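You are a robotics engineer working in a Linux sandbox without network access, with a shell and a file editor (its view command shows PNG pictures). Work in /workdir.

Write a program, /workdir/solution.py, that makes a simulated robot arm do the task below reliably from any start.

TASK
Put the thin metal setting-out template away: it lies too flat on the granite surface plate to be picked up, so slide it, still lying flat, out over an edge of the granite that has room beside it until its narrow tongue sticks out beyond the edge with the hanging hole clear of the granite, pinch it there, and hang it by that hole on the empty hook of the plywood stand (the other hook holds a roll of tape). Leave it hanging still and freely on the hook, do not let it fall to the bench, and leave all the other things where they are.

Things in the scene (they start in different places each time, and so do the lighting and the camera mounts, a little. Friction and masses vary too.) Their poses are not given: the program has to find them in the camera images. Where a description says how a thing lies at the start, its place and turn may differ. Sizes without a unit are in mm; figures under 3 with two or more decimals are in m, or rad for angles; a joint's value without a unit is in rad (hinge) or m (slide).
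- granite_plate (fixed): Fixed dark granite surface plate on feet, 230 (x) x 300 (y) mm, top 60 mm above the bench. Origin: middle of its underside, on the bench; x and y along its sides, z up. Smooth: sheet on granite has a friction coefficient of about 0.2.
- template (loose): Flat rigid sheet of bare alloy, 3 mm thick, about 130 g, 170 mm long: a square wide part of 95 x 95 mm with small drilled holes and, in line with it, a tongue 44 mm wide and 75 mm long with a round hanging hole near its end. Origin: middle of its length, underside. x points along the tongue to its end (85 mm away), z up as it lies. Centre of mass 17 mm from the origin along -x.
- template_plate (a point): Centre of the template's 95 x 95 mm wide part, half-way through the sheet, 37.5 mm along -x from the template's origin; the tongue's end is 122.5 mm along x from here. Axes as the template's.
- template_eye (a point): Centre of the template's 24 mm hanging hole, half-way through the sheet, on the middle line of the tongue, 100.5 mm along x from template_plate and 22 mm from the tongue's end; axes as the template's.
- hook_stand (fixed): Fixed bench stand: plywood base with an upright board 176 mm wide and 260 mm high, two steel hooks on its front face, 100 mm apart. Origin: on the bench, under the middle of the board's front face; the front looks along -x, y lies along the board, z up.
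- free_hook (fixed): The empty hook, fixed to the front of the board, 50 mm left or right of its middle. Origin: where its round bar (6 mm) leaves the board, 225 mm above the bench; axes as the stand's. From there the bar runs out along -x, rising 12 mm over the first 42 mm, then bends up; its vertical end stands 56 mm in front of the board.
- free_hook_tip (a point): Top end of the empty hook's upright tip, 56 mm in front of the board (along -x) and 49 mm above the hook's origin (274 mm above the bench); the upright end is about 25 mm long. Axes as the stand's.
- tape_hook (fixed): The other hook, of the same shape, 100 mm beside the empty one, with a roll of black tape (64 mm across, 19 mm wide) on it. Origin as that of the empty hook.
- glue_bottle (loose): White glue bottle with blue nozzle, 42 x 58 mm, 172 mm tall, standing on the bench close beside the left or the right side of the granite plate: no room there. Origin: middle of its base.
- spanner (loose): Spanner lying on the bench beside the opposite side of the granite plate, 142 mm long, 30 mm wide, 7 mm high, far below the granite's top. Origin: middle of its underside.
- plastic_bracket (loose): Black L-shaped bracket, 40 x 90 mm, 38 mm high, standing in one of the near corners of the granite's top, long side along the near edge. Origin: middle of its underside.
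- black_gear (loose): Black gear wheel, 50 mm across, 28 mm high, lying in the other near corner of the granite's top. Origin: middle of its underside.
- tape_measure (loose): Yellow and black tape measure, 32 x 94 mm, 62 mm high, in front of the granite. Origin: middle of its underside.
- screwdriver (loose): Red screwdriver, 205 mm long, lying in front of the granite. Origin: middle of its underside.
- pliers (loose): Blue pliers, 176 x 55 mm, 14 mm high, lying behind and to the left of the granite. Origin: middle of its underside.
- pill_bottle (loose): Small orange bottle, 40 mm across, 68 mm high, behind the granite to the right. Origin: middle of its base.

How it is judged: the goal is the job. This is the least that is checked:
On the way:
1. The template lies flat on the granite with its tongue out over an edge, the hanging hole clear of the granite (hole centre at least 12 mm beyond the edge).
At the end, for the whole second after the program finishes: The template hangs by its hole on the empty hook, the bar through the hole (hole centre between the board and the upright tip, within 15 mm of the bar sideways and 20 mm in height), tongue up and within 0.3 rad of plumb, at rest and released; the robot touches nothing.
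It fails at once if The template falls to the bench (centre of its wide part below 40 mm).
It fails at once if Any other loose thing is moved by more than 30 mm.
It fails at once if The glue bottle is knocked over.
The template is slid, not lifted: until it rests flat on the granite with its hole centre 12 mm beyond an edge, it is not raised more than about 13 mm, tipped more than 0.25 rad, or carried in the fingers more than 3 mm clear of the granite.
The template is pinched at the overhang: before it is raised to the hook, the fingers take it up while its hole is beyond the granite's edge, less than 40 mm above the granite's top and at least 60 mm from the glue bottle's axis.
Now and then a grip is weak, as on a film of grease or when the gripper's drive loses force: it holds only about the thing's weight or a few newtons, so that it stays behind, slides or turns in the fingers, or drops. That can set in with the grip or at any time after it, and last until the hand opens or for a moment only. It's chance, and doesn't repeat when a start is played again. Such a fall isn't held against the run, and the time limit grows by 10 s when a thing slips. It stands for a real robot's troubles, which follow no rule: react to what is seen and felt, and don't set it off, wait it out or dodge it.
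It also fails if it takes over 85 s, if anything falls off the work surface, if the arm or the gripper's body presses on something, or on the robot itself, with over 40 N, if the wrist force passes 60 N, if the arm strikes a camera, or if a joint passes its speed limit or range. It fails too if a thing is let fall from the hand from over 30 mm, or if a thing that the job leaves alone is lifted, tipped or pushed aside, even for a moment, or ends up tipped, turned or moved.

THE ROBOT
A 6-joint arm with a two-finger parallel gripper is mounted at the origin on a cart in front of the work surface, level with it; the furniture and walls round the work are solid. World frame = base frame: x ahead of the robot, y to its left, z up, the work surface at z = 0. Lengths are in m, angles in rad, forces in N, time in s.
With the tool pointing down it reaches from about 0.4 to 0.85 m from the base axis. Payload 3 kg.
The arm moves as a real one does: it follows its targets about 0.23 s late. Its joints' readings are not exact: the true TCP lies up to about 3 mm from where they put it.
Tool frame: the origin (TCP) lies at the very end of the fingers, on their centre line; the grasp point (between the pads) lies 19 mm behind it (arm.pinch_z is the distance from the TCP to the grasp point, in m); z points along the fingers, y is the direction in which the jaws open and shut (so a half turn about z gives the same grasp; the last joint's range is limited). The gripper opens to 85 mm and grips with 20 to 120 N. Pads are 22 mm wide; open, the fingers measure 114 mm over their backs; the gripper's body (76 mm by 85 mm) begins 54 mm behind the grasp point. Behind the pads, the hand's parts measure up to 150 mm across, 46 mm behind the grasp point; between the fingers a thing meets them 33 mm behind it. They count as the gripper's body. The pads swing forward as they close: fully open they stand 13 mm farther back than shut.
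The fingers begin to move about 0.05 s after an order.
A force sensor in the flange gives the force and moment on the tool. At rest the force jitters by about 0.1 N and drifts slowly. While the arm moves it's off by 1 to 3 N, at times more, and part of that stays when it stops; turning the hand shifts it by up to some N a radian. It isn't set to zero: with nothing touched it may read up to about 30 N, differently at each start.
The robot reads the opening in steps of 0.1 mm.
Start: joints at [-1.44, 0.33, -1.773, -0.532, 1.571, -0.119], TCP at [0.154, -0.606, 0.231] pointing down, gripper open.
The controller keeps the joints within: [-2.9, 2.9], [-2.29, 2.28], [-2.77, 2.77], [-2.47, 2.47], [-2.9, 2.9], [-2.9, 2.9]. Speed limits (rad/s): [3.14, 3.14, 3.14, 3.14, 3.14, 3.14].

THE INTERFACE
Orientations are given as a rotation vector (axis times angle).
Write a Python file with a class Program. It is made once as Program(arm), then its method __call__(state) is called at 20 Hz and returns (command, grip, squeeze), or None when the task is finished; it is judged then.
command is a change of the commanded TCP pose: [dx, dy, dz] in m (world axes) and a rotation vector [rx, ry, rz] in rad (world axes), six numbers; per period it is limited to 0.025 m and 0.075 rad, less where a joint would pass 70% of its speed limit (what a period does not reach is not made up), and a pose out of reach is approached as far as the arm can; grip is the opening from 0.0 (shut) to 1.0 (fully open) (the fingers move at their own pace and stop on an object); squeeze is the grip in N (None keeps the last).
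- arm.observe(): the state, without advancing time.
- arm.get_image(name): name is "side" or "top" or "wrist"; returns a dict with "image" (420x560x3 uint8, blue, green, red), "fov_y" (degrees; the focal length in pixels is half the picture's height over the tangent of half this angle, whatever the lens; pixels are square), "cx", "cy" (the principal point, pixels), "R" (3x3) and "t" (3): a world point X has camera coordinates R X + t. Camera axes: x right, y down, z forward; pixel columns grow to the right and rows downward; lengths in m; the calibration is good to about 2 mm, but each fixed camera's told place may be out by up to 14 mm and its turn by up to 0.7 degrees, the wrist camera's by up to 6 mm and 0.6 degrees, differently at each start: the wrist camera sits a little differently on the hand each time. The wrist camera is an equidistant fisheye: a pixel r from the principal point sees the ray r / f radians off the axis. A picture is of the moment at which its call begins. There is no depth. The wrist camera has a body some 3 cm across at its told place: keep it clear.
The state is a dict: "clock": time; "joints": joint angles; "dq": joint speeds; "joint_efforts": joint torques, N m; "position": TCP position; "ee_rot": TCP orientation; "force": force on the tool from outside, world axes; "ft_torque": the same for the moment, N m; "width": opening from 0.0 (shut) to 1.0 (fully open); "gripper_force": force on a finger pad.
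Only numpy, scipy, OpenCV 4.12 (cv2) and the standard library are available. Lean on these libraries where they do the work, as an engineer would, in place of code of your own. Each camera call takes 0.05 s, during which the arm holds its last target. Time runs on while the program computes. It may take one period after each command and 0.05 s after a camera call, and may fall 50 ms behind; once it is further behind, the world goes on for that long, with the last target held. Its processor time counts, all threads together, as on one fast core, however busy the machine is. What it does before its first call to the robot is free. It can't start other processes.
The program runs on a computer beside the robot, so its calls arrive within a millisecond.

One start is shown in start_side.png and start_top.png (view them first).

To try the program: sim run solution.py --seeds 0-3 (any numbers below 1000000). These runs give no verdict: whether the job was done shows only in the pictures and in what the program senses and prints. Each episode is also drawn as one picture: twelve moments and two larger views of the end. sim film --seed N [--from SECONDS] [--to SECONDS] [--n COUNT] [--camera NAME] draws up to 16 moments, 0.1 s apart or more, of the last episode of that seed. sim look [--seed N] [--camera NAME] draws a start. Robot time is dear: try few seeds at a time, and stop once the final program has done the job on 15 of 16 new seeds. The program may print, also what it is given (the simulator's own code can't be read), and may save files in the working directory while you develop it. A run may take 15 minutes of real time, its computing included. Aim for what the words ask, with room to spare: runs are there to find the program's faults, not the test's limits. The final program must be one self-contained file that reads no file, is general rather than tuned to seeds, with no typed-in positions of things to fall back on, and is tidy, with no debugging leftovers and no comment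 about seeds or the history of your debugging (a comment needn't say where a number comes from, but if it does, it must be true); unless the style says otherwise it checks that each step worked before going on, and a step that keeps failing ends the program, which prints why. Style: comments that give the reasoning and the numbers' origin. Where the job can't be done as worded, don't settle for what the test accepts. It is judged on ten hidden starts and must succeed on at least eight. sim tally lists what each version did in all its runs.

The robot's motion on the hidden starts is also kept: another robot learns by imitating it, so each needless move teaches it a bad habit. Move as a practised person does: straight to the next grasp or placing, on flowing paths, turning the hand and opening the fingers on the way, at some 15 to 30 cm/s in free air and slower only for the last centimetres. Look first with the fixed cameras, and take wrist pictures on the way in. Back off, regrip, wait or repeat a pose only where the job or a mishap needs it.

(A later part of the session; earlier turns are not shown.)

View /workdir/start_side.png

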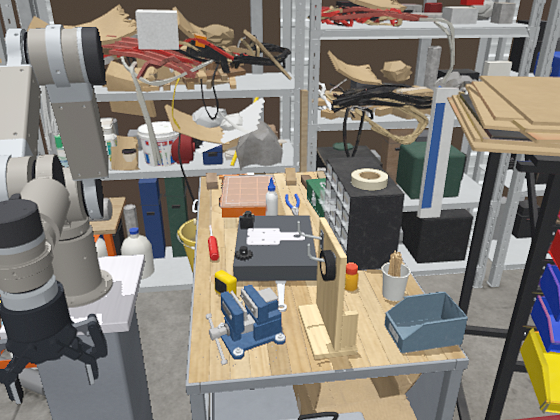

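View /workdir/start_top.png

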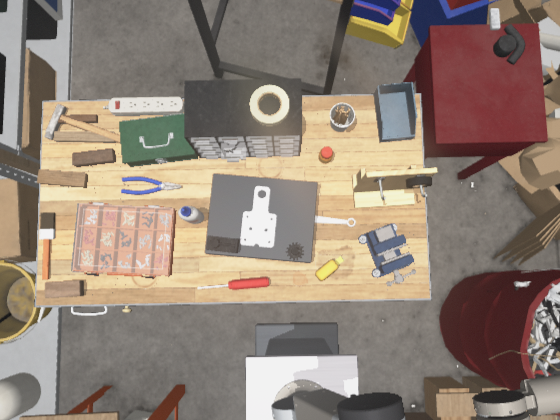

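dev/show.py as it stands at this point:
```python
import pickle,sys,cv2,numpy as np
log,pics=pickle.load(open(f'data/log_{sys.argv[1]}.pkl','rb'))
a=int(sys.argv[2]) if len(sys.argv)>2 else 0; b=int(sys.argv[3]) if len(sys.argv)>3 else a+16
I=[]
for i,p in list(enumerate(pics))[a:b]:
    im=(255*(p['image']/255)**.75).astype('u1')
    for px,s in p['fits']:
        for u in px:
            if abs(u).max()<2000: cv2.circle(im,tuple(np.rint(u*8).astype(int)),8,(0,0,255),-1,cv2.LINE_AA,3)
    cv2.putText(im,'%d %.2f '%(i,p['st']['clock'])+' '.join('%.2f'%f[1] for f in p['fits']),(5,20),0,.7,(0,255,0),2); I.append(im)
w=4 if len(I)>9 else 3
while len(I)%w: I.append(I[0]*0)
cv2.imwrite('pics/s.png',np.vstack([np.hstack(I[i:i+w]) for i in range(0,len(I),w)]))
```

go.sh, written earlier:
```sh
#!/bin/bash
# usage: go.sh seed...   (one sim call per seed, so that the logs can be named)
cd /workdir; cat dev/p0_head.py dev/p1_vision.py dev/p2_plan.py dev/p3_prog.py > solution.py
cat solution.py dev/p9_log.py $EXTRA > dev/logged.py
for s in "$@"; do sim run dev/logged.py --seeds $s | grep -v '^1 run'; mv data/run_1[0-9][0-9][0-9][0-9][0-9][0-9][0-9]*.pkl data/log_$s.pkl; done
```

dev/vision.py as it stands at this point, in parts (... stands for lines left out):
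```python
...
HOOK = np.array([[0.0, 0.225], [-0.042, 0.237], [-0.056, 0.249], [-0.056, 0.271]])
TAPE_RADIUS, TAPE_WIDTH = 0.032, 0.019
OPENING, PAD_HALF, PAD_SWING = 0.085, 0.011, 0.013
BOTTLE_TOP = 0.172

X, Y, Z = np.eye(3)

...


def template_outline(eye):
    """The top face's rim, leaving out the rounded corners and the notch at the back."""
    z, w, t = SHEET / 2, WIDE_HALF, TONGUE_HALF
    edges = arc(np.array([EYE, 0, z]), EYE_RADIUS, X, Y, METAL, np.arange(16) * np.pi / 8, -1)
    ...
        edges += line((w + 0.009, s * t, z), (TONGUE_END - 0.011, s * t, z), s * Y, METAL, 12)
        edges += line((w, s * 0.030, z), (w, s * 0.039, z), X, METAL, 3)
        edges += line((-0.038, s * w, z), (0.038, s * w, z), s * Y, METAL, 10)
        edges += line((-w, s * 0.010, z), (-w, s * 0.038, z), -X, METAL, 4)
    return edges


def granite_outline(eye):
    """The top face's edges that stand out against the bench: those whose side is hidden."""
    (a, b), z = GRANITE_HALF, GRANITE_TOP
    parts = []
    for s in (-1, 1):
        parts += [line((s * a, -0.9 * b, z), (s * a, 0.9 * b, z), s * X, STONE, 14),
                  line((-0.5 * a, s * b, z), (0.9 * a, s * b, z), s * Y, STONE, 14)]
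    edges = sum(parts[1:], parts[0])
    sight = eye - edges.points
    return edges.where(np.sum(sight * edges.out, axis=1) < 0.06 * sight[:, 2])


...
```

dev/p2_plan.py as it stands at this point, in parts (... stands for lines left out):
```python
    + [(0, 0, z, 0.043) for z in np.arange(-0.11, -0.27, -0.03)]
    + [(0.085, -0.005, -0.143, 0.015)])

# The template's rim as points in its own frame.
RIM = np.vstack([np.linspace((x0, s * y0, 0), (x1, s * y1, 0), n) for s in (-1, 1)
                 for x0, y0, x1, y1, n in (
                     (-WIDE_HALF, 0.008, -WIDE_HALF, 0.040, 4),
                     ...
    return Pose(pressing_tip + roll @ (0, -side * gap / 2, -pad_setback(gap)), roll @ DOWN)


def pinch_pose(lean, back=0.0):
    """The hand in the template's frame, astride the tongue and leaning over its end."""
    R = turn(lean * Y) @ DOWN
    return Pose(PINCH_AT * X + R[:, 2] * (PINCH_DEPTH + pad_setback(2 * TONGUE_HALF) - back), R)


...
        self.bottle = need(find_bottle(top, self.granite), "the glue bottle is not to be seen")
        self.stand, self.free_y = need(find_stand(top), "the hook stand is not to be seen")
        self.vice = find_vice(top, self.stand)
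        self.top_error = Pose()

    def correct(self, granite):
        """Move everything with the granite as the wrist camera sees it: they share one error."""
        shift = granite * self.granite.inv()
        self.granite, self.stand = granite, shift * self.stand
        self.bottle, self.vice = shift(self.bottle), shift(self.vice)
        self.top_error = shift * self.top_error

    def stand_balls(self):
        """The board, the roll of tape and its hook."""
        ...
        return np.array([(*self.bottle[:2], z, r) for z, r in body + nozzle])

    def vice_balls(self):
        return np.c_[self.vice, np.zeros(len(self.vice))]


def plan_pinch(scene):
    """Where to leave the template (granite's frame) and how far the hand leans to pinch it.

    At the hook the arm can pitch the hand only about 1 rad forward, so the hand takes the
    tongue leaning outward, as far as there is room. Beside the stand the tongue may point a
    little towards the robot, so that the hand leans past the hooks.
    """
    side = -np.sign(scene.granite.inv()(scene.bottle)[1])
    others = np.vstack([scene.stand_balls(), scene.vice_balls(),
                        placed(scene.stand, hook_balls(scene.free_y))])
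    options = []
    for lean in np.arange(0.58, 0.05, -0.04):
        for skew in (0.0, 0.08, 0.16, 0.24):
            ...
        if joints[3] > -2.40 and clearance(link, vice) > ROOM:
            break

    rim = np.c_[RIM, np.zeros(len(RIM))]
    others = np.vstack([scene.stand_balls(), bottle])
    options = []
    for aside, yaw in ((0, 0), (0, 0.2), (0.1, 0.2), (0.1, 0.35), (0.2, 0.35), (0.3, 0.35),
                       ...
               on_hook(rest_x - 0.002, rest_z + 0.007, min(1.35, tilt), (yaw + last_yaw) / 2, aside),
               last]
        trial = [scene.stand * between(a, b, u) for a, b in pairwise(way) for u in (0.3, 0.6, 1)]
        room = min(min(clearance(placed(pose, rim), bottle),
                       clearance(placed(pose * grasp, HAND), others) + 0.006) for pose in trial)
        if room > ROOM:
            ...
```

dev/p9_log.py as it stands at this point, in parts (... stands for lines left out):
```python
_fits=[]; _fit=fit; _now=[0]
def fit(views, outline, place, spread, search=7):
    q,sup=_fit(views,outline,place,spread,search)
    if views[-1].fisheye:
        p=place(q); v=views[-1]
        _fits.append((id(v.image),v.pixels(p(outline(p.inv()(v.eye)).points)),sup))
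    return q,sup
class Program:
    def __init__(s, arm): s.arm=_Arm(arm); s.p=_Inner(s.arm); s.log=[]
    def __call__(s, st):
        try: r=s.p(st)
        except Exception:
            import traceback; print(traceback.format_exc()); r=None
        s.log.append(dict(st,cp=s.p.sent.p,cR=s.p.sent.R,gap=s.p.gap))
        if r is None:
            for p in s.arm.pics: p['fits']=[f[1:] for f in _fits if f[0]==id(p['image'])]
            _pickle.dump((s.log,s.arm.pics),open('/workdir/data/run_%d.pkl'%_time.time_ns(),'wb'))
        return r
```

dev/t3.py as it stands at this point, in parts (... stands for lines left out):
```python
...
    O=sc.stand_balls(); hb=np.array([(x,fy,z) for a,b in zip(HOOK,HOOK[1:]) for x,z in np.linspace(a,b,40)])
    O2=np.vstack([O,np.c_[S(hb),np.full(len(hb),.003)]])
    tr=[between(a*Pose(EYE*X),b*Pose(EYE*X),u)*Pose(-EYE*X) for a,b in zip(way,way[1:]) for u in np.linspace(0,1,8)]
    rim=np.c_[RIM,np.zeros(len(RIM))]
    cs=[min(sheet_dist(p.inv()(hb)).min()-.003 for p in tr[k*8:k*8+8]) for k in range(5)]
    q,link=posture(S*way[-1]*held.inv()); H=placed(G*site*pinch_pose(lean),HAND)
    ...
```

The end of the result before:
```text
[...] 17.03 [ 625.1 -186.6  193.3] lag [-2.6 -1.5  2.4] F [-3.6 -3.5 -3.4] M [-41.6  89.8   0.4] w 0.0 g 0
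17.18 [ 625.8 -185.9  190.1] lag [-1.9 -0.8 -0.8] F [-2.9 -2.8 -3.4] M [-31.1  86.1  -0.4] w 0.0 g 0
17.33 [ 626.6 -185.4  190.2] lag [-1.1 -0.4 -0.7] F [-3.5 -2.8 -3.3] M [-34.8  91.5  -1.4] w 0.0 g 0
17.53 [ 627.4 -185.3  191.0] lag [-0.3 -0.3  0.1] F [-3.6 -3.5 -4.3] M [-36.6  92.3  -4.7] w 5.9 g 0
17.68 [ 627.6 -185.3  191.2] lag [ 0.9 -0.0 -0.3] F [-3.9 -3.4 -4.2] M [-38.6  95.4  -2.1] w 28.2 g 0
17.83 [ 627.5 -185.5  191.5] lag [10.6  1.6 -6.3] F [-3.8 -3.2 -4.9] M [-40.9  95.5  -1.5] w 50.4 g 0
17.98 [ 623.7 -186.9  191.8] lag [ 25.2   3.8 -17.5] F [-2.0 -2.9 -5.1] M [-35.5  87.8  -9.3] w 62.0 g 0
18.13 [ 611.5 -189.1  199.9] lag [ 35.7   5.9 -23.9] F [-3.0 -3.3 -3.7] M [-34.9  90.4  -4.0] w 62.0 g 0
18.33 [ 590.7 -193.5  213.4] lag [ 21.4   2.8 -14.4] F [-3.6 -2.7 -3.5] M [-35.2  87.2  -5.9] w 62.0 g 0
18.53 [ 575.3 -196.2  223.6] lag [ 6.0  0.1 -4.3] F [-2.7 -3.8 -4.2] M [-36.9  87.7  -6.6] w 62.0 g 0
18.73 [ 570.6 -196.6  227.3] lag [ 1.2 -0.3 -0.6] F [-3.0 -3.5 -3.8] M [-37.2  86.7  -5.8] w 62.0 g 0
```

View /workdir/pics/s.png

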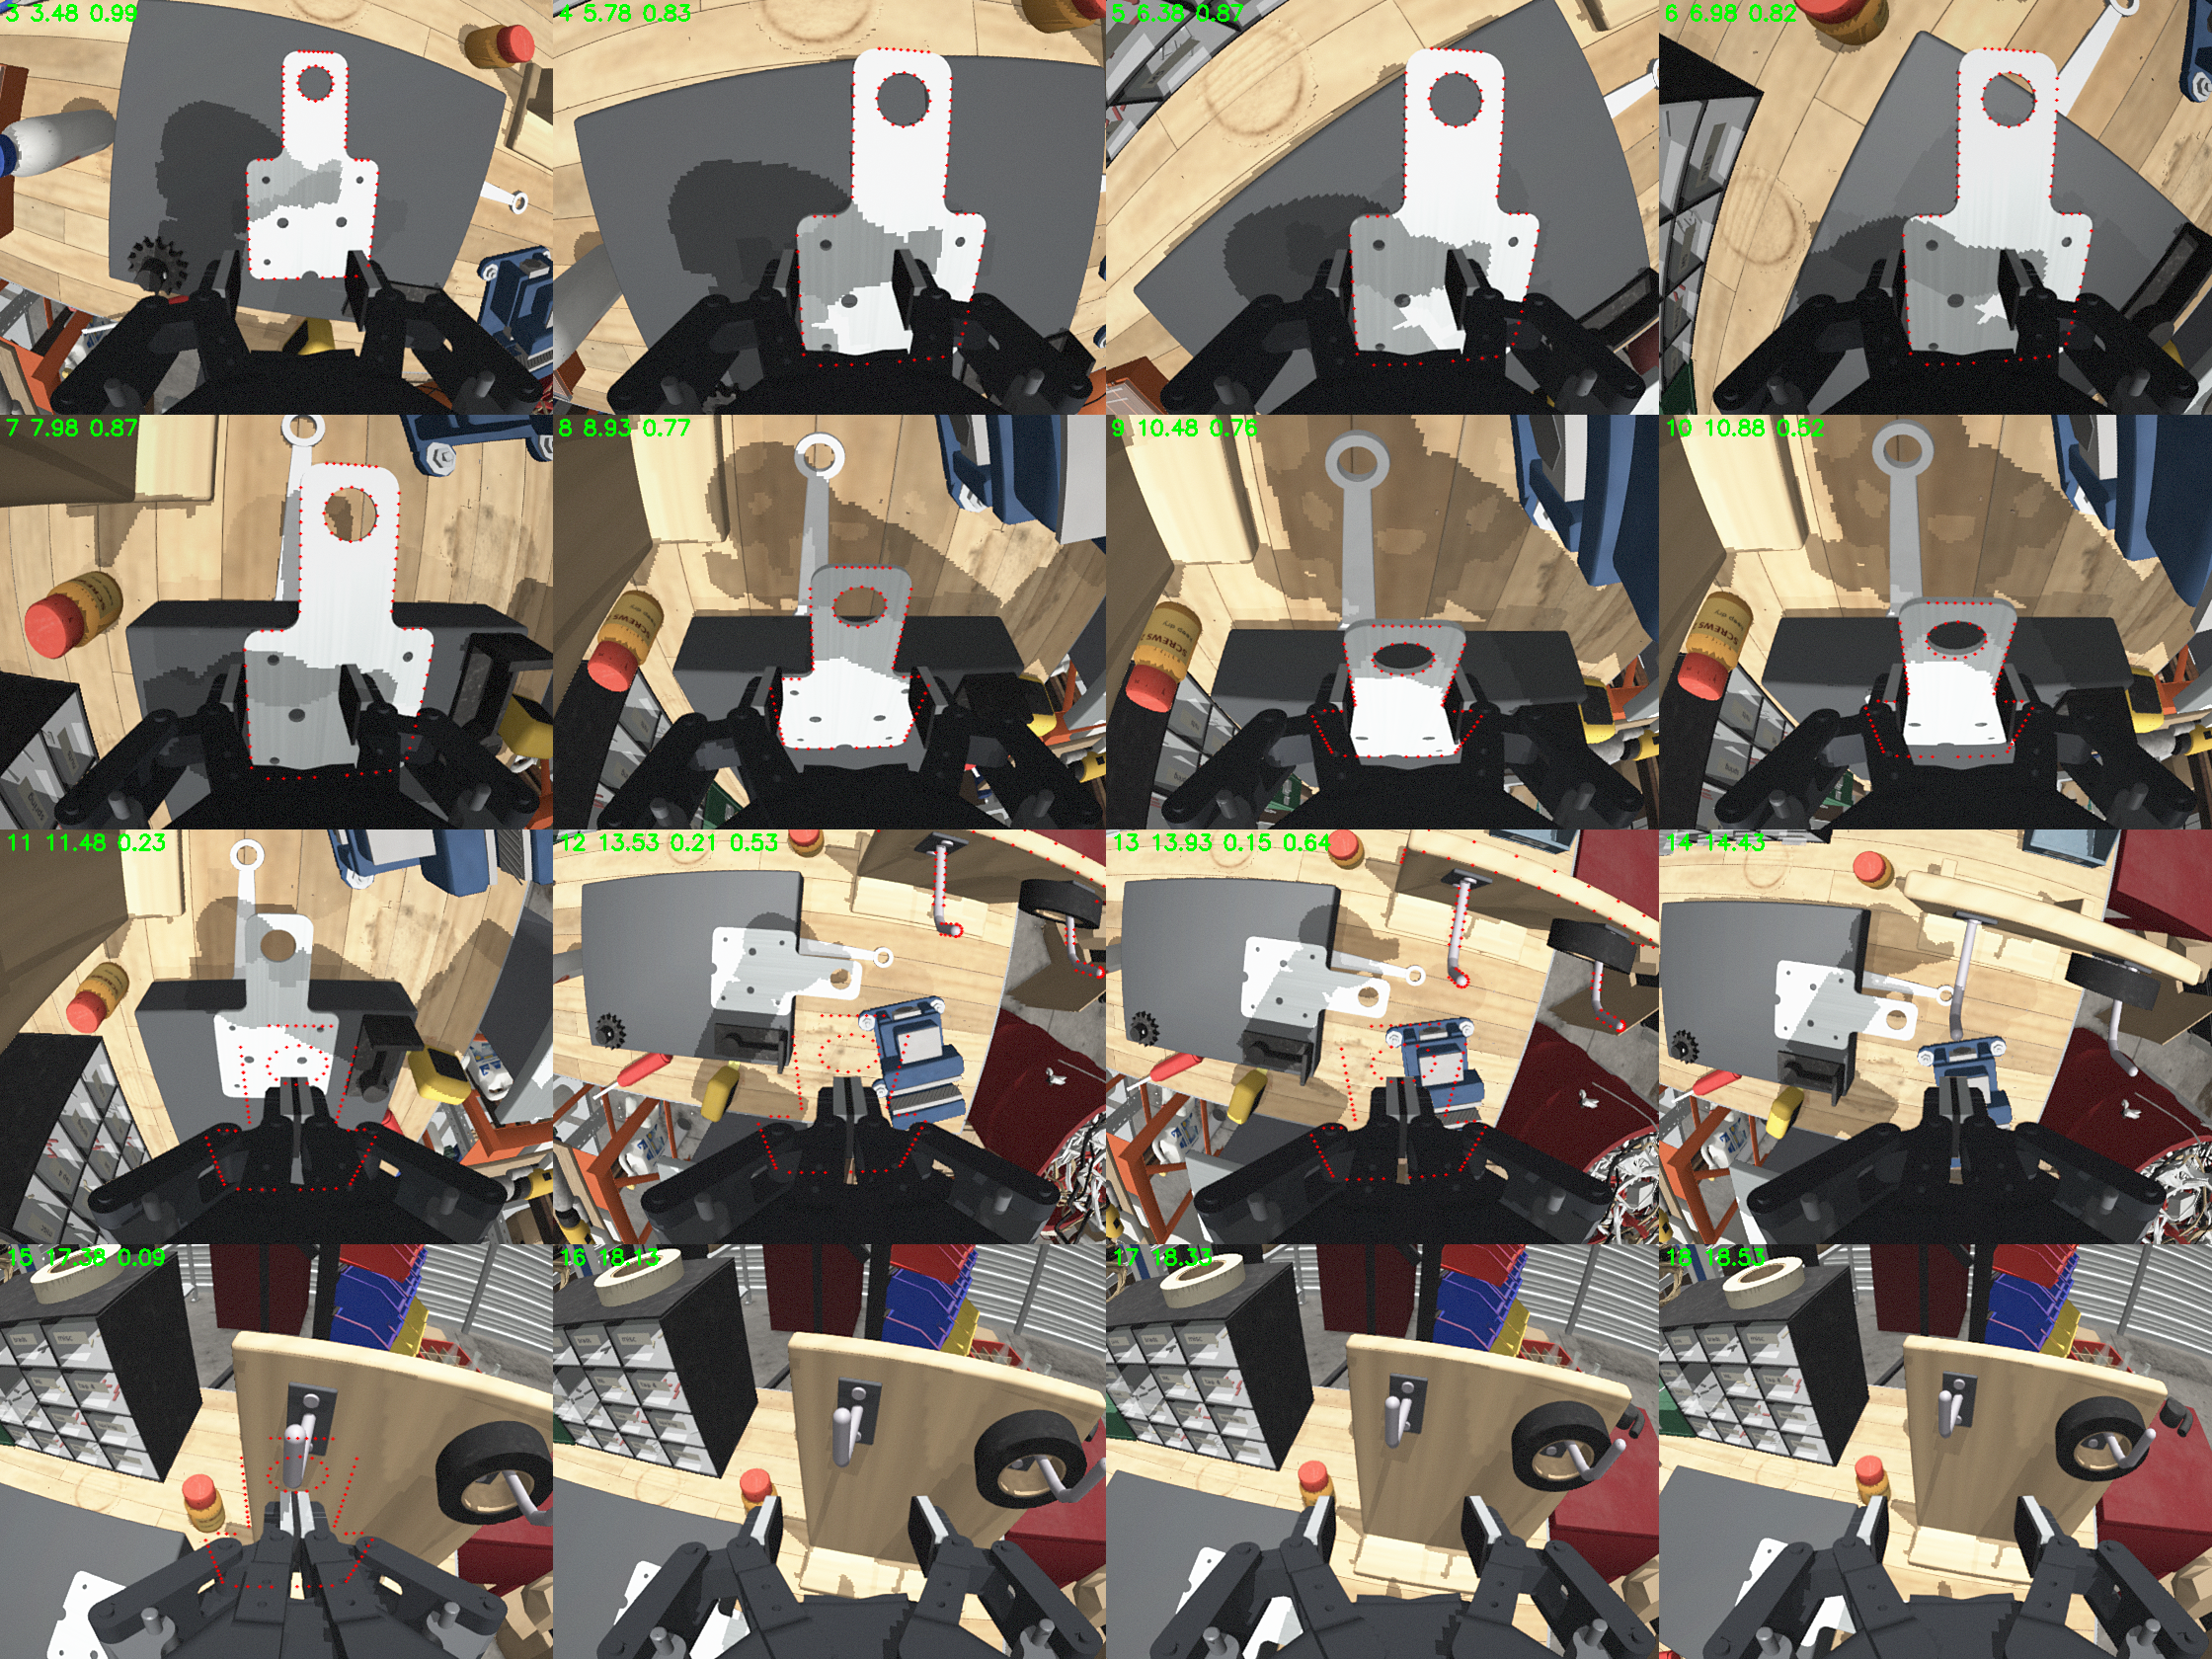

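```bash
cd /workdir; python3 - <<'E'
s=open('dev/p1_vision.py').read()
s=s.replace('''    """The top face's rim, leaving out the rounded corners and the notch at the back."""''','''    """The sheet's rim, leaving out the rounded corners and the notch at the back."""''')
s=s.replace('''        edges += line((-w, s * 0.010, z), (-w, s * 0.038, z), -X, METAL, 4)
    return edges
''','''        edges += line((-w, s * 0.010, z), (-w, s * 0.038, z), -X, METAL, 4)
    # Where the cut side faces the camera, its lower edge shows as well.
    sight = eye - edges.points
    lower = edges.where(np.sum(sight * edges.out, axis=1) > 0.4 * np.linalg.norm(sight, axis=1))
    lower.points -= SHEET * Z
    return edges + lower


def held_outline(eye):
    """The part of the sheet's rim that the fingers do not hide while they hold its tongue."""
    edges = template_outline(eye)
    x, y, _ = edges.points.T
    return edges.where((x > EYE - 0.02) | (np.abs(y) < 0.03) & (x < 0))
''')
open('dev/p1_vision.py','w').write(s)
s=open('dev/p2_plan.py').read()
s=s.replace('''        shift = granite * self.granite.inv()
        self.granite, self.stand = granite, shift * self.stand
        self.bottle, self.vice = shift(self.bottle), shift(self.vice)
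        self.top_error = shift * self.top_error
''','''        shift = flat(*granite.p[:2], 0, granite.yaw) * self.granite.inv()
        self.granite, self.stand = shift * self.granite, shift * self.stand
        self.bottle, self.vice = shift(self.bottle), shift(self.vice)
        return shift
''').replace("        self.top_error = Pose()\n","")
s=s.replace('''        return np.c_[self.vice, np.zeros(len(self.vice))]
''','''        return np.c_[self.vice, np.zeros(len(self.vice))]

    def balls(self):
        return np.vstack([self.stand_balls(), placed(self.stand, hook_balls(self.free_y)),
                          self.bottle_balls(), self.vice_balls()])
''')
s=s.replace('''    others = np.vstack([scene.stand_balls(), scene.vice_balls(),
                        placed(scene.stand, hook_balls(scene.free_y))])
''','''    others = scene.balls()
''')
s=s.replace('''def pinch_pose(lean, back=0.0):''','def pinch_pose(lean):').replace(" - back), R)","), R)")
s=s.replace("    rim = np.c_[RIM, np.zeros(len(RIM))]\n","").replace("placed(pose, rim)","placed(pose, RIM)")
s=s.replace("# The template's rim as points in its own frame.\nRIM = np.vstack([np.linspace((x0, s * y0, 0), (x1, s * y1, 0), n)","# The template's rim, as balls of no size in its own frame.\nRIM = np.vstack([np.linspace((x0, s * y0, 0, 0), (x1, s * y1, 0, 0), n)")
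s+='''

def plan_carry(scene, start, end, held):
    """The via pose nearest the straight way by which hand and template clear everything."""
    balls, others = np.vstack([HAND, placed(held, RIM)]), scene.balls()
    options = []
    for up, back in sorted(product((0, 0.025, 0.05, 0.08, 0.11), (0, 0.025, 0.05, 0.08)), key=sum):
        via = between(start, end, 0.45).moved((-back, 0, up))
        trial = [placed(between(a, b, u), balls) for a, b in pairwise((start, via, end))
                 for u in (0.2, 0.4, 0.6, 0.8)]
        room = min(min(clearance(b, others), b[:, 2].min() - BRACKET_TOP) for b in trial)
        if room > 1.3 * ROOM:       # a little more than usual, as the arm cuts the corner
            return via
        options.append((room, via))
    return max(options, key=lambda option: option[0])[1]
'''
open('dev/p2_plan.py','w').write(s)
s=open('dev/p1_vision.py').read().replace("BOTTLE_TOP = 0.172\n","BOTTLE_TOP, BRACKET_TOP = 0.172, GRANITE_TOP + 0.038\n")
open('dev/p1_vision.py','w').write(s)
E
cat > dev/p3_prog.py <<'E'


# ======================================================================================
# Motion
# ======================================================================================

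PERIOD = 0.05
PLAY = 0.0098           # measured: after reversing, a joint sticks until its target is this far on
PRESS_FORCE = 15.0      # well above the force sensor's error, well below the 60 N limit


class Mover:
    """Drives the hand along chained straight moves; its generators yield once per period.

    The target is the mean of the last 0.3 s of the path, which rounds the corners and
    softens starts and stops, so that one move flows into the next.
    """

    def __init__(self, arm):
        self.arm = arm
        self.state = arm.observe()
        self.sent = self.aim = self.hand
        self.trail = deque([self.sent] * 6, maxlen=6)
        self.gap, self.squeeze = OPENING, None
        self.mount = np.zeros(3)
        self.forces = deque([self.state["force"]], maxlen=4)
        self.zero = self.state["force"]
        self.heading, self.farthest = np.ones(6), self.state["joints"]
        self.settled_heading = None
        self.pressing, self.trim = False, np.zeros(6)
        self.period_missed = False
        self.watch = None

    @property
    def hand(self):
        return Pose(self.state["position"], turn(self.state["ee_rot"]))

    @property
    def width(self):
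        return self.state["width"] * OPENING

    def update(self, state):
        self.state = state
        self.forces.append(state["force"])

    def tare(self):
        self.zero = np.mean(self.forces, axis=0)

    def felt(self):
        return self.state["force"] - self.zero

    def bumped(self, limit=7.0):
        """A quick rise in force. The zero creeps along, as turning the hand shifts it."""
        self.zero = self.zero + 0.08 * self.felt()
        return np.linalg.norm(self.felt()) > limit

    def look(self):
        self.state = self.arm.observe()
        self.period_missed = True
        return View(self.arm.get_image("wrist"), True, self.hand.R @ self.mount)

    def allow_for_play(self, on, pressing=False):
        """The arm trims its joints' play itself, but only when slow and touching nothing."""
        self.settled_heading = self.heading if on else None
        self.pressing, self.trim = pressing, np.zeros(6)

    def regulate_pressure(self):
        """Hold the pressing force with whichever joint can do so without reversing."""
        excess = self.felt()[2] - PRESS_FORCE
        rise = 1e-5 * np.clip(excess - np.clip(excess, -2, 2), -20, 20)     # at about 10 N/mm
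        for joint, lever in ((2, 0.39), (1, -0.55), (3, -LINK)):    # hand's rise per radian
            if rise * lever * self.heading[joint] > 0:
                self.trim[joint] += rise / lever
                break

    def command(self):
        R = Rotation.from_matrix([pose.R for pose in self.trail]).mean().as_matrix()
        target = self.aim = Pose(np.mean([pose.p for pose in self.trail], axis=0), R)
        q = posture(target)[0]
        onward = (q - self.farthest) * self.heading
        turned_back = onward < -3e-4
        self.heading = np.where(turned_back, -self.heading, self.heading)
        self.farthest = np.where((onward > 0) | turned_back, q, self.farthest)
        if self.pressing:
            self.regulate_pressure()
        if self.settled_heading is not None:
            target = hand_at(q + self.trim + PLAY / 2 * (self.heading - self.settled_heading))
        # Stay inside the controller's limits per period, since it drops what exceeds them.
        step, twist = target.p - self.sent.p, rotvec(target.R @ self.sent.R.T)
        share = 1 / max(1, np.linalg.norm(step) / 0.024, np.linalg.norm(twist) / 0.072,
                        np.abs(q - posture(self.sent)[0]).max() / 0.1)
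        self.sent = between(self.sent, target, share)
        return np.r_[step, twist] * share, self.gap / OPENING, self.squeeze

    def tick(self, pose):
        self.trail.append(pose)
        if self.period_missed:      # a picture took this period: go straight on to the next
            self.period_missed = False
            return
        yield
        if self.watch:
            self.watch()

    def go(self, goal, speed, spin=1.2, until=None):
        """Move to a pose. Returns True if it was cut short by `until`."""
        start = self.trail[-1]
        duration = max(np.linalg.norm(goal.p - start.p) / speed,
                       np.linalg.norm(rotvec(goal.R @ start.R.T)) / spin)
        n = max(1, round(duration / PERIOD))
        for k in range(1, n + 1):
            yield from self.tick(between(start, goal, k / n))
            if until and until():
                return True
        return False

    def hold(self, duration, until=None):
        for _ in range(round(duration / PERIOD)):
            if until and until():
                return True
            yield from self.tick(self.trail[-1])
        return False

    def arrive(self, within):
        goal = self.trail[-1].p
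        yield from self.hold(0.8, lambda: np.linalg.norm(self.hand.p - goal) < within)

    def halt(self):
        self.allow_for_play(False)
        self.trail.extend([self.hand] * self.trail.maxlen)


# ======================================================================================
# The job
# ======================================================================================

FREE_AIR = 0.27         # m/s
SQUEEZE = 50.0          # N: ample for the sheet's 0.07 N m about the pinch
ATTEMPTS = 4


class Slip(Exception):
    """The template is no longer in the fingers as it was taken."""


class Program:
    def __init__(self, arm):
        self.arm = arm
        self.move = Mover(arm)
        self.steps = self.job()

    def __call__(self, state):
        self.move.update(state)
        try:
            next(self.steps)
        except StopIteration:
            print("The template hangs still on the hook.")
            return None
        except Failure as failure:
            print("Stopped:", failure)
            return None
        return self.move.command()

    def job(self):
        self.survey()
        yield from self.fly_in()
        for _ in range(ATTEMPTS):
            if not self.overhangs():
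                yield from self.slide()
                if not self.overhangs():
                    continue
                yield from self.move_over_tongue()
            try:
                yield from self.pinch()
                yield from self.carry()
                yield from self.thread()
            except Slip as slip:
                print(f"At {self.move.state['clock']:.1f} s {slip}: taking it again.")
                yield from self.recover()
            else:
                yield from self.release()
                return
        raise Failure(f"the template was not on the hook after {ATTEMPTS} attempts")

    # ---- Looking ----

    def survey(self):
        move = self.move
        mount, support = mount_error(move.look(), move.hand)
        if support > 0.6:
            move.mount = mount
        top = View(self.arm.get_image("top"))
        self.scene = Scene(top)
        lying = self.scene.granite * Pose((GRANITE_TOP + SHEET / 2) * Z)
        self.template = need(find_template(top, lying, *GRANITE_HALF),
                             "the template is not to be seen on the granite")
        self.site, self.lean = plan_pinch(self.scene)
        self.side = np.sign(self.site.p[1])
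        self.slide_way = plan_slide(self.scene.granite.inv() * self.template, self.site)

    def see_lying(self, view, guess, shift, twist, height=0.0):
        """Update the template's place on the granite; False if it is not near the guess."""
        template, support = fit_flat([view], template_outline, guess, shift, twist, height)
        if support > 0.5:
            self.template = template
        return support > 0.5

    def see_held(self, view):
        """Update the template's place in the fingers; raise Slip if it has shifted much."""
        hand, held = self.move.hand, self.held
        pivot = held(PINCH_AT * X)

        def place(q):
            shifted = Pose(pivot + (q[0], q[3], q[1]), turn((0, q[2], q[4])))
            return shifted * Pose(-pivot) * held

        q, support = fit([view], held_outline, lambda q: hand * place(q),
                         (0.003, 0.003, 0.06, 0.002, 0.02), search=4)
        moved = pinch_pose(self.lean) * place(q)
        if (support < 0.45 or np.linalg.norm(moved(PINCH_AT * X) - PINCH_AT * X) > 0.006
                or np.linalg.norm(rotvec(moved.R)) > 0.12):
            raise Slip("the template has moved in the fingers")
        self.held = place(q)

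    def feel_held(self):
        if self.move.width < 2 * TONGUE_HALF - 0.006:
            raise Slip("the fingers are empty")
        if self.move.state["gripper_force"] < 0.4 * SQUEEZE:
            raise Slip("the grip has gone weak")

    def overhangs(self):
        """Whether the template lies where it was meant to, with room for the fingers."""
        granite = self.scene.granite
        error = (granite * self.site).inv() * self.template
        along, across, _ = error(PINCH_AT * X) - PINCH_AT * X
        return -0.004 < along < 0.010 and abs(across) < 0.008 and abs(error.yaw) < 0.1

    # ---- Sliding ----

    def fly_in(self):
        """Straight to above the template, correcting the top camera's view on the way down."""
        move, scene = self.move, self.scene
        move.gap = PRESS_GAP + 2 * PRESS_ROOM
        above = (self.template * press_pose(self.side, PRESS_ROOM)).moved(0.14 * Z)
        back = move.hand.p - above.p
        yield from move.go(above.moved(0.08 * back / np.linalg.norm(back)), FREE_AIR)
        yield from move.go(above * Pose((-0.01, 0, 0.04)), 0.22)
        view = move.look()
        granite, support = fit_flat([view], granite_outline, scene.granite, 0.03, 0.05, 0.004)
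        if support < 0.45:
            raise Failure("the wrist camera does not find the granite's edges")
        if not self.see_lying(view, scene.correct(granite) * self.template, 0.008, 0.06, 0.003):
            raise Failure("the wrist camera does not find the template")
        self.site, self.lean = plan_pinch(scene)

    def land(self):
        """Glide down on to the sheet until the fingertip bears on it.

        The shallow forward slope has the joints already running the way the slide goes,
        and the arm's lag leaves the target about 2 mm low, which makes the pressing force.
        """
        move = self.move
        move.gap = PRESS_GAP + 2 * PRESS_ROOM
        landing = press_pose(self.side, PRESS_ROOM)

        def glide(height):
            return self.template * landing.moved((-3.5 * height, 0, height))

        yield from move.go(glide(0.007).moved(0.02 * Z), 0.18)
        self.see_lying(move.look(), self.template, 0.005, 0.04, 0.003)
        yield from move.go(glide(0.007), 0.10)
        yield from move.go(glide(0.0035), 0.04)
        move.tare()
        if not (yield from move.go(glide(-0.006), 0.02, until=lambda: move.felt()[2] > 3)):
            raise Failure("the fingers do not meet the template where it was seen")
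        self.template.p[2] = self.level = move.hand.p[2] - landing.p[2]
        return press_pose(self.side).moved((self.template.inv()(move.hand.p) - landing.p) * X)

    def slide(self):
        move, granite = self.move, self.scene.granite
        grasp = yield from self.land()
        depth = move.aim.p[2]
        for pose in move.trail:
            pose.p[2] = depth
        move.allow_for_play(True, pressing=True)
        move.gap = PRESS_GAP        # brings the steering finger against the edge

        def drag_to(pose):
            goal = granite * pose * grasp
            return move.go(Pose((*goal.p[:2], depth), goal.R), 0.09, 0.9)

        def follows():
            view = move.look()
            guess = move.hand * grasp.inv()
            self.template = flat(*guess.p[:2], self.level, guess.yaw)
            return (self.see_lying(view, self.template, 0.008, 0.2)
                    and np.linalg.norm(guess(EYE * X) - self.template(EYE * X)) < 0.008)

        for k, pose in enumerate(self.slide_way[:-1] + [self.site]):
            yield from drag_to(pose)
            if k % 3 == 2 and not follows():
                break
        yield from move.hold(0.45)
        follows()
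        move.allow_for_play(False)
        yield from move.go(move.trail[-1].moved(0.016 * Z), 0.10)
        if not self.overhangs():
            print("The template did not follow the fingers: sliding it again.")
            yield from self.find_again()

    # ---- Pinching and hanging ----

    def move_over_tongue(self):
        move = self.move
        move.gap = PINCH_GAP
        yield from move.go((self.template * pinch_pose(self.lean)).moved(0.028 * Z), 0.18)
        self.see_lying(move.look(), self.template, 0.005, 0.05)

    def pinch(self):
        move = self.move
        self.pinch_place = self.template * pinch_pose(self.lean)
        move.tare()
        if (yield from move.go(self.pinch_place, 0.08, until=move.bumped)):
            raise Failure("the fingers meet something on their way round the tongue")
        yield from move.arrive(0.003)
        move.gap, move.squeeze = 0.0, SQUEEZE
        yield from move.hold(0.5, lambda: move.state["gripper_force"] > 0.8 * SQUEEZE)
        self.held = move.hand.inv() * self.template
        self.feel_held()
        move.watch = self.feel_held

    def carry(self):
        """Lift the template and bring its hole over the hook's tip."""
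        move, scene = self.move, self.scene
        self.way = plan_hanging(scene, self.held)

        def entry(share=0.0):
            """Above the tip, or a share of the way back along the approach from front left."""
            hand = scene.stand * self.way[0] * self.held.inv()
            return hand.moved(share * scene.stand.R @ (-0.06, 0.04, 0.02))

        lifted = self.pinch_place.moved(0.065 * Z)      # clear of the bracket before turning
        via = plan_carry(scene, lifted, entry(1), self.held)
        yield from move.go(lifted, 0.18)
        self.see_held(move.look())
        for goal in (via, entry(1)):
            start = move.trail[-1]
            for u in (0.5, 1):
                yield from move.go(between(start, goal, u), FREE_AIR - 0.03)
                self.see_held(move.look())

        yield from move.go(entry(0.55), 0.10)
        views = [move.look()]
        self.see_held(views[0])
        scene.stand, support = fit_flat(views, partial(stand_outline, scene.free_y), scene.stand,
                                        0.012, 0.05, 0.003)
        yield from move.go(entry(), 0.10)
        views.append(move.look())
        self.see_held(views[1])
        scene.stand, support = fit_flat(views, partial(hook_outline, scene.free_y), scene.stand,
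                                        0.004, 0.01, 0.002)
        if support < 0.4:
            raise Failure("the wrist camera does not find the hook")
        yield from move.go(entry(), 0.05)
        yield from move.arrive(0.005)

    def thread(self):
        """Lower the hole over the tip and along the bar, tilting the sheet upright."""
        move = self.move
        move.tare()
        for k, pose in enumerate(self.way[1:]):
            if k == 1:
                move.watch = None       # from here on the hook would catch it
                move.allow_for_play(True)
            if (yield from move.go(self.scene.stand * pose * self.held.inv(), 0.06, 0.65,
                                   until=move.bumped)):
                raise Failure("bump")
        move.allow_for_play(False)
        yield from move.arrive(0.002)

    def release(self):
        move = self.move
        move.look()
        move.gap = PINCH_GAP
        yield from move.hold(0.15)
        yield from move.go(move.trail[-1] * Pose(-0.06 * Z), 0.15)
        for _ in range(20):
            move.look()
            yield from move.hold(0.2)

    # ---- Mishaps ----

    def recover(self):
        move = self.move
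        move.watch = None
        move.halt()
        if move.width > 2 * TONGUE_HALF - 0.006:
            yield from self.put_back()
        move.gap = PINCH_GAP
        yield from move.hold(0.25)
        near = np.linalg.norm(move.hand.p - self.pinch_place.p) < 0.08
        if not (near and self.see_lying(move.look(), self.template, 0.008, 0.1) and self.overhangs()):
            yield from self.find_again()

    def put_back(self):
        move = self.move
        yield from move.go(self.pinch_place, 0.10)
        yield from move.arrive(0.003)

    def find_again(self):
        raise Failure("lost")
        yield
E
python3 - <<'E'
s=open('/workdir/dev/p9_log.py').read()
s=s.replace("cp=s.p.sent.p,cR=s.p.sent.R,gap=s.p.gap","cp=s.p.move.sent.p,cR=s.p.move.sent.R,gap=s.p.move.gap")
s=s.replace("    if views[-1].fisheye:\n","    if views[-1].fisheye:\n        print('%.2f'%_now[0],getattr(outline,'func',outline).__name__[:-8],(q*1000).round(1),'%.2f'%sup)\n")
s=s.replace("        try: r=s.p(st)","        _now[0]=st['clock']\n        try: r=s.p(st)")
s=s.replace("        if r is None:\n","        if r is None:\n            print('lean %.2f side %d'%(s.p.lean,s.p.side))\n")
open('/workdir/dev/p9_log.py','w').write(s)
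E
sed -i 's/rim=np.c_\[RIM,np.zeros(len(RIM))\]/rim=RIM/' dev/t3.py
dev/go.sh 5; python3 dev/show.py 5 8 24
```

View /workdir/pics/s.png

```text
seed 5: ran (21.15 s, 0.1 s of it while the program computed)
  peaks (forces smoothed over 0.04 s; joint_speed as a share of its limit): {'wrist_N': 30.69, 'joint_speed': 0.39}
  printed:
    0.00 pad [5.2 2.4 0.9] 0.93
    3.15 granite [ 1.9 -2.9  4.3 -5.2] 0.98
    3.15 template [-1.1  0.3  0.6 -0.7] 1.00
    3.55 template [ 0.4  0.4  0.1 -0.2] 0.98
    5.80 template [1.  0.4 2.4 0. ] 0.76
    6.40 template [ 1.  -0.3 10.2  0. ] 0.82
    7.00 template [ 0.7 -0.7 10.8  0. ] 0.78
    7.85 template [ 0.2 -1.   9.3  0. ] 0.82
    8.50 template [ -1.6  -1.3 -23.    0. ] 0.80
    10.05 held [-0.6  1.5  5.3 -0.5  1.4] 0.91
    10.40 held [-0.   0.1 -0.5 -0.   0.7] 0.95
    10.75 held [ 0.1 -0.1  0.7  0.   0. ] 0.95
    11.15 held [-0.2  0.2 -1.2  0.   0.2] 0.90
    11.55 held [ 0.1  0.   3.2 -0.1 -0.6] 0.71
    11.90 held [-0.  -0.2 -3.1  0.  -1.4] 0.59
    11.90 stand [-0.   0.   1.7 -1.6] 0.54
    12.30 held [-0.   0.1  1.9  0.   0.4] 0.55
    12.30 hook [-0.7 -0.9 -2.7 -2.4] 0.54
    The template hangs still on the hook.
    lean 0.58 side -1
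seed 5 drawn, picture: /workdir/pics/film_19_5.png
```

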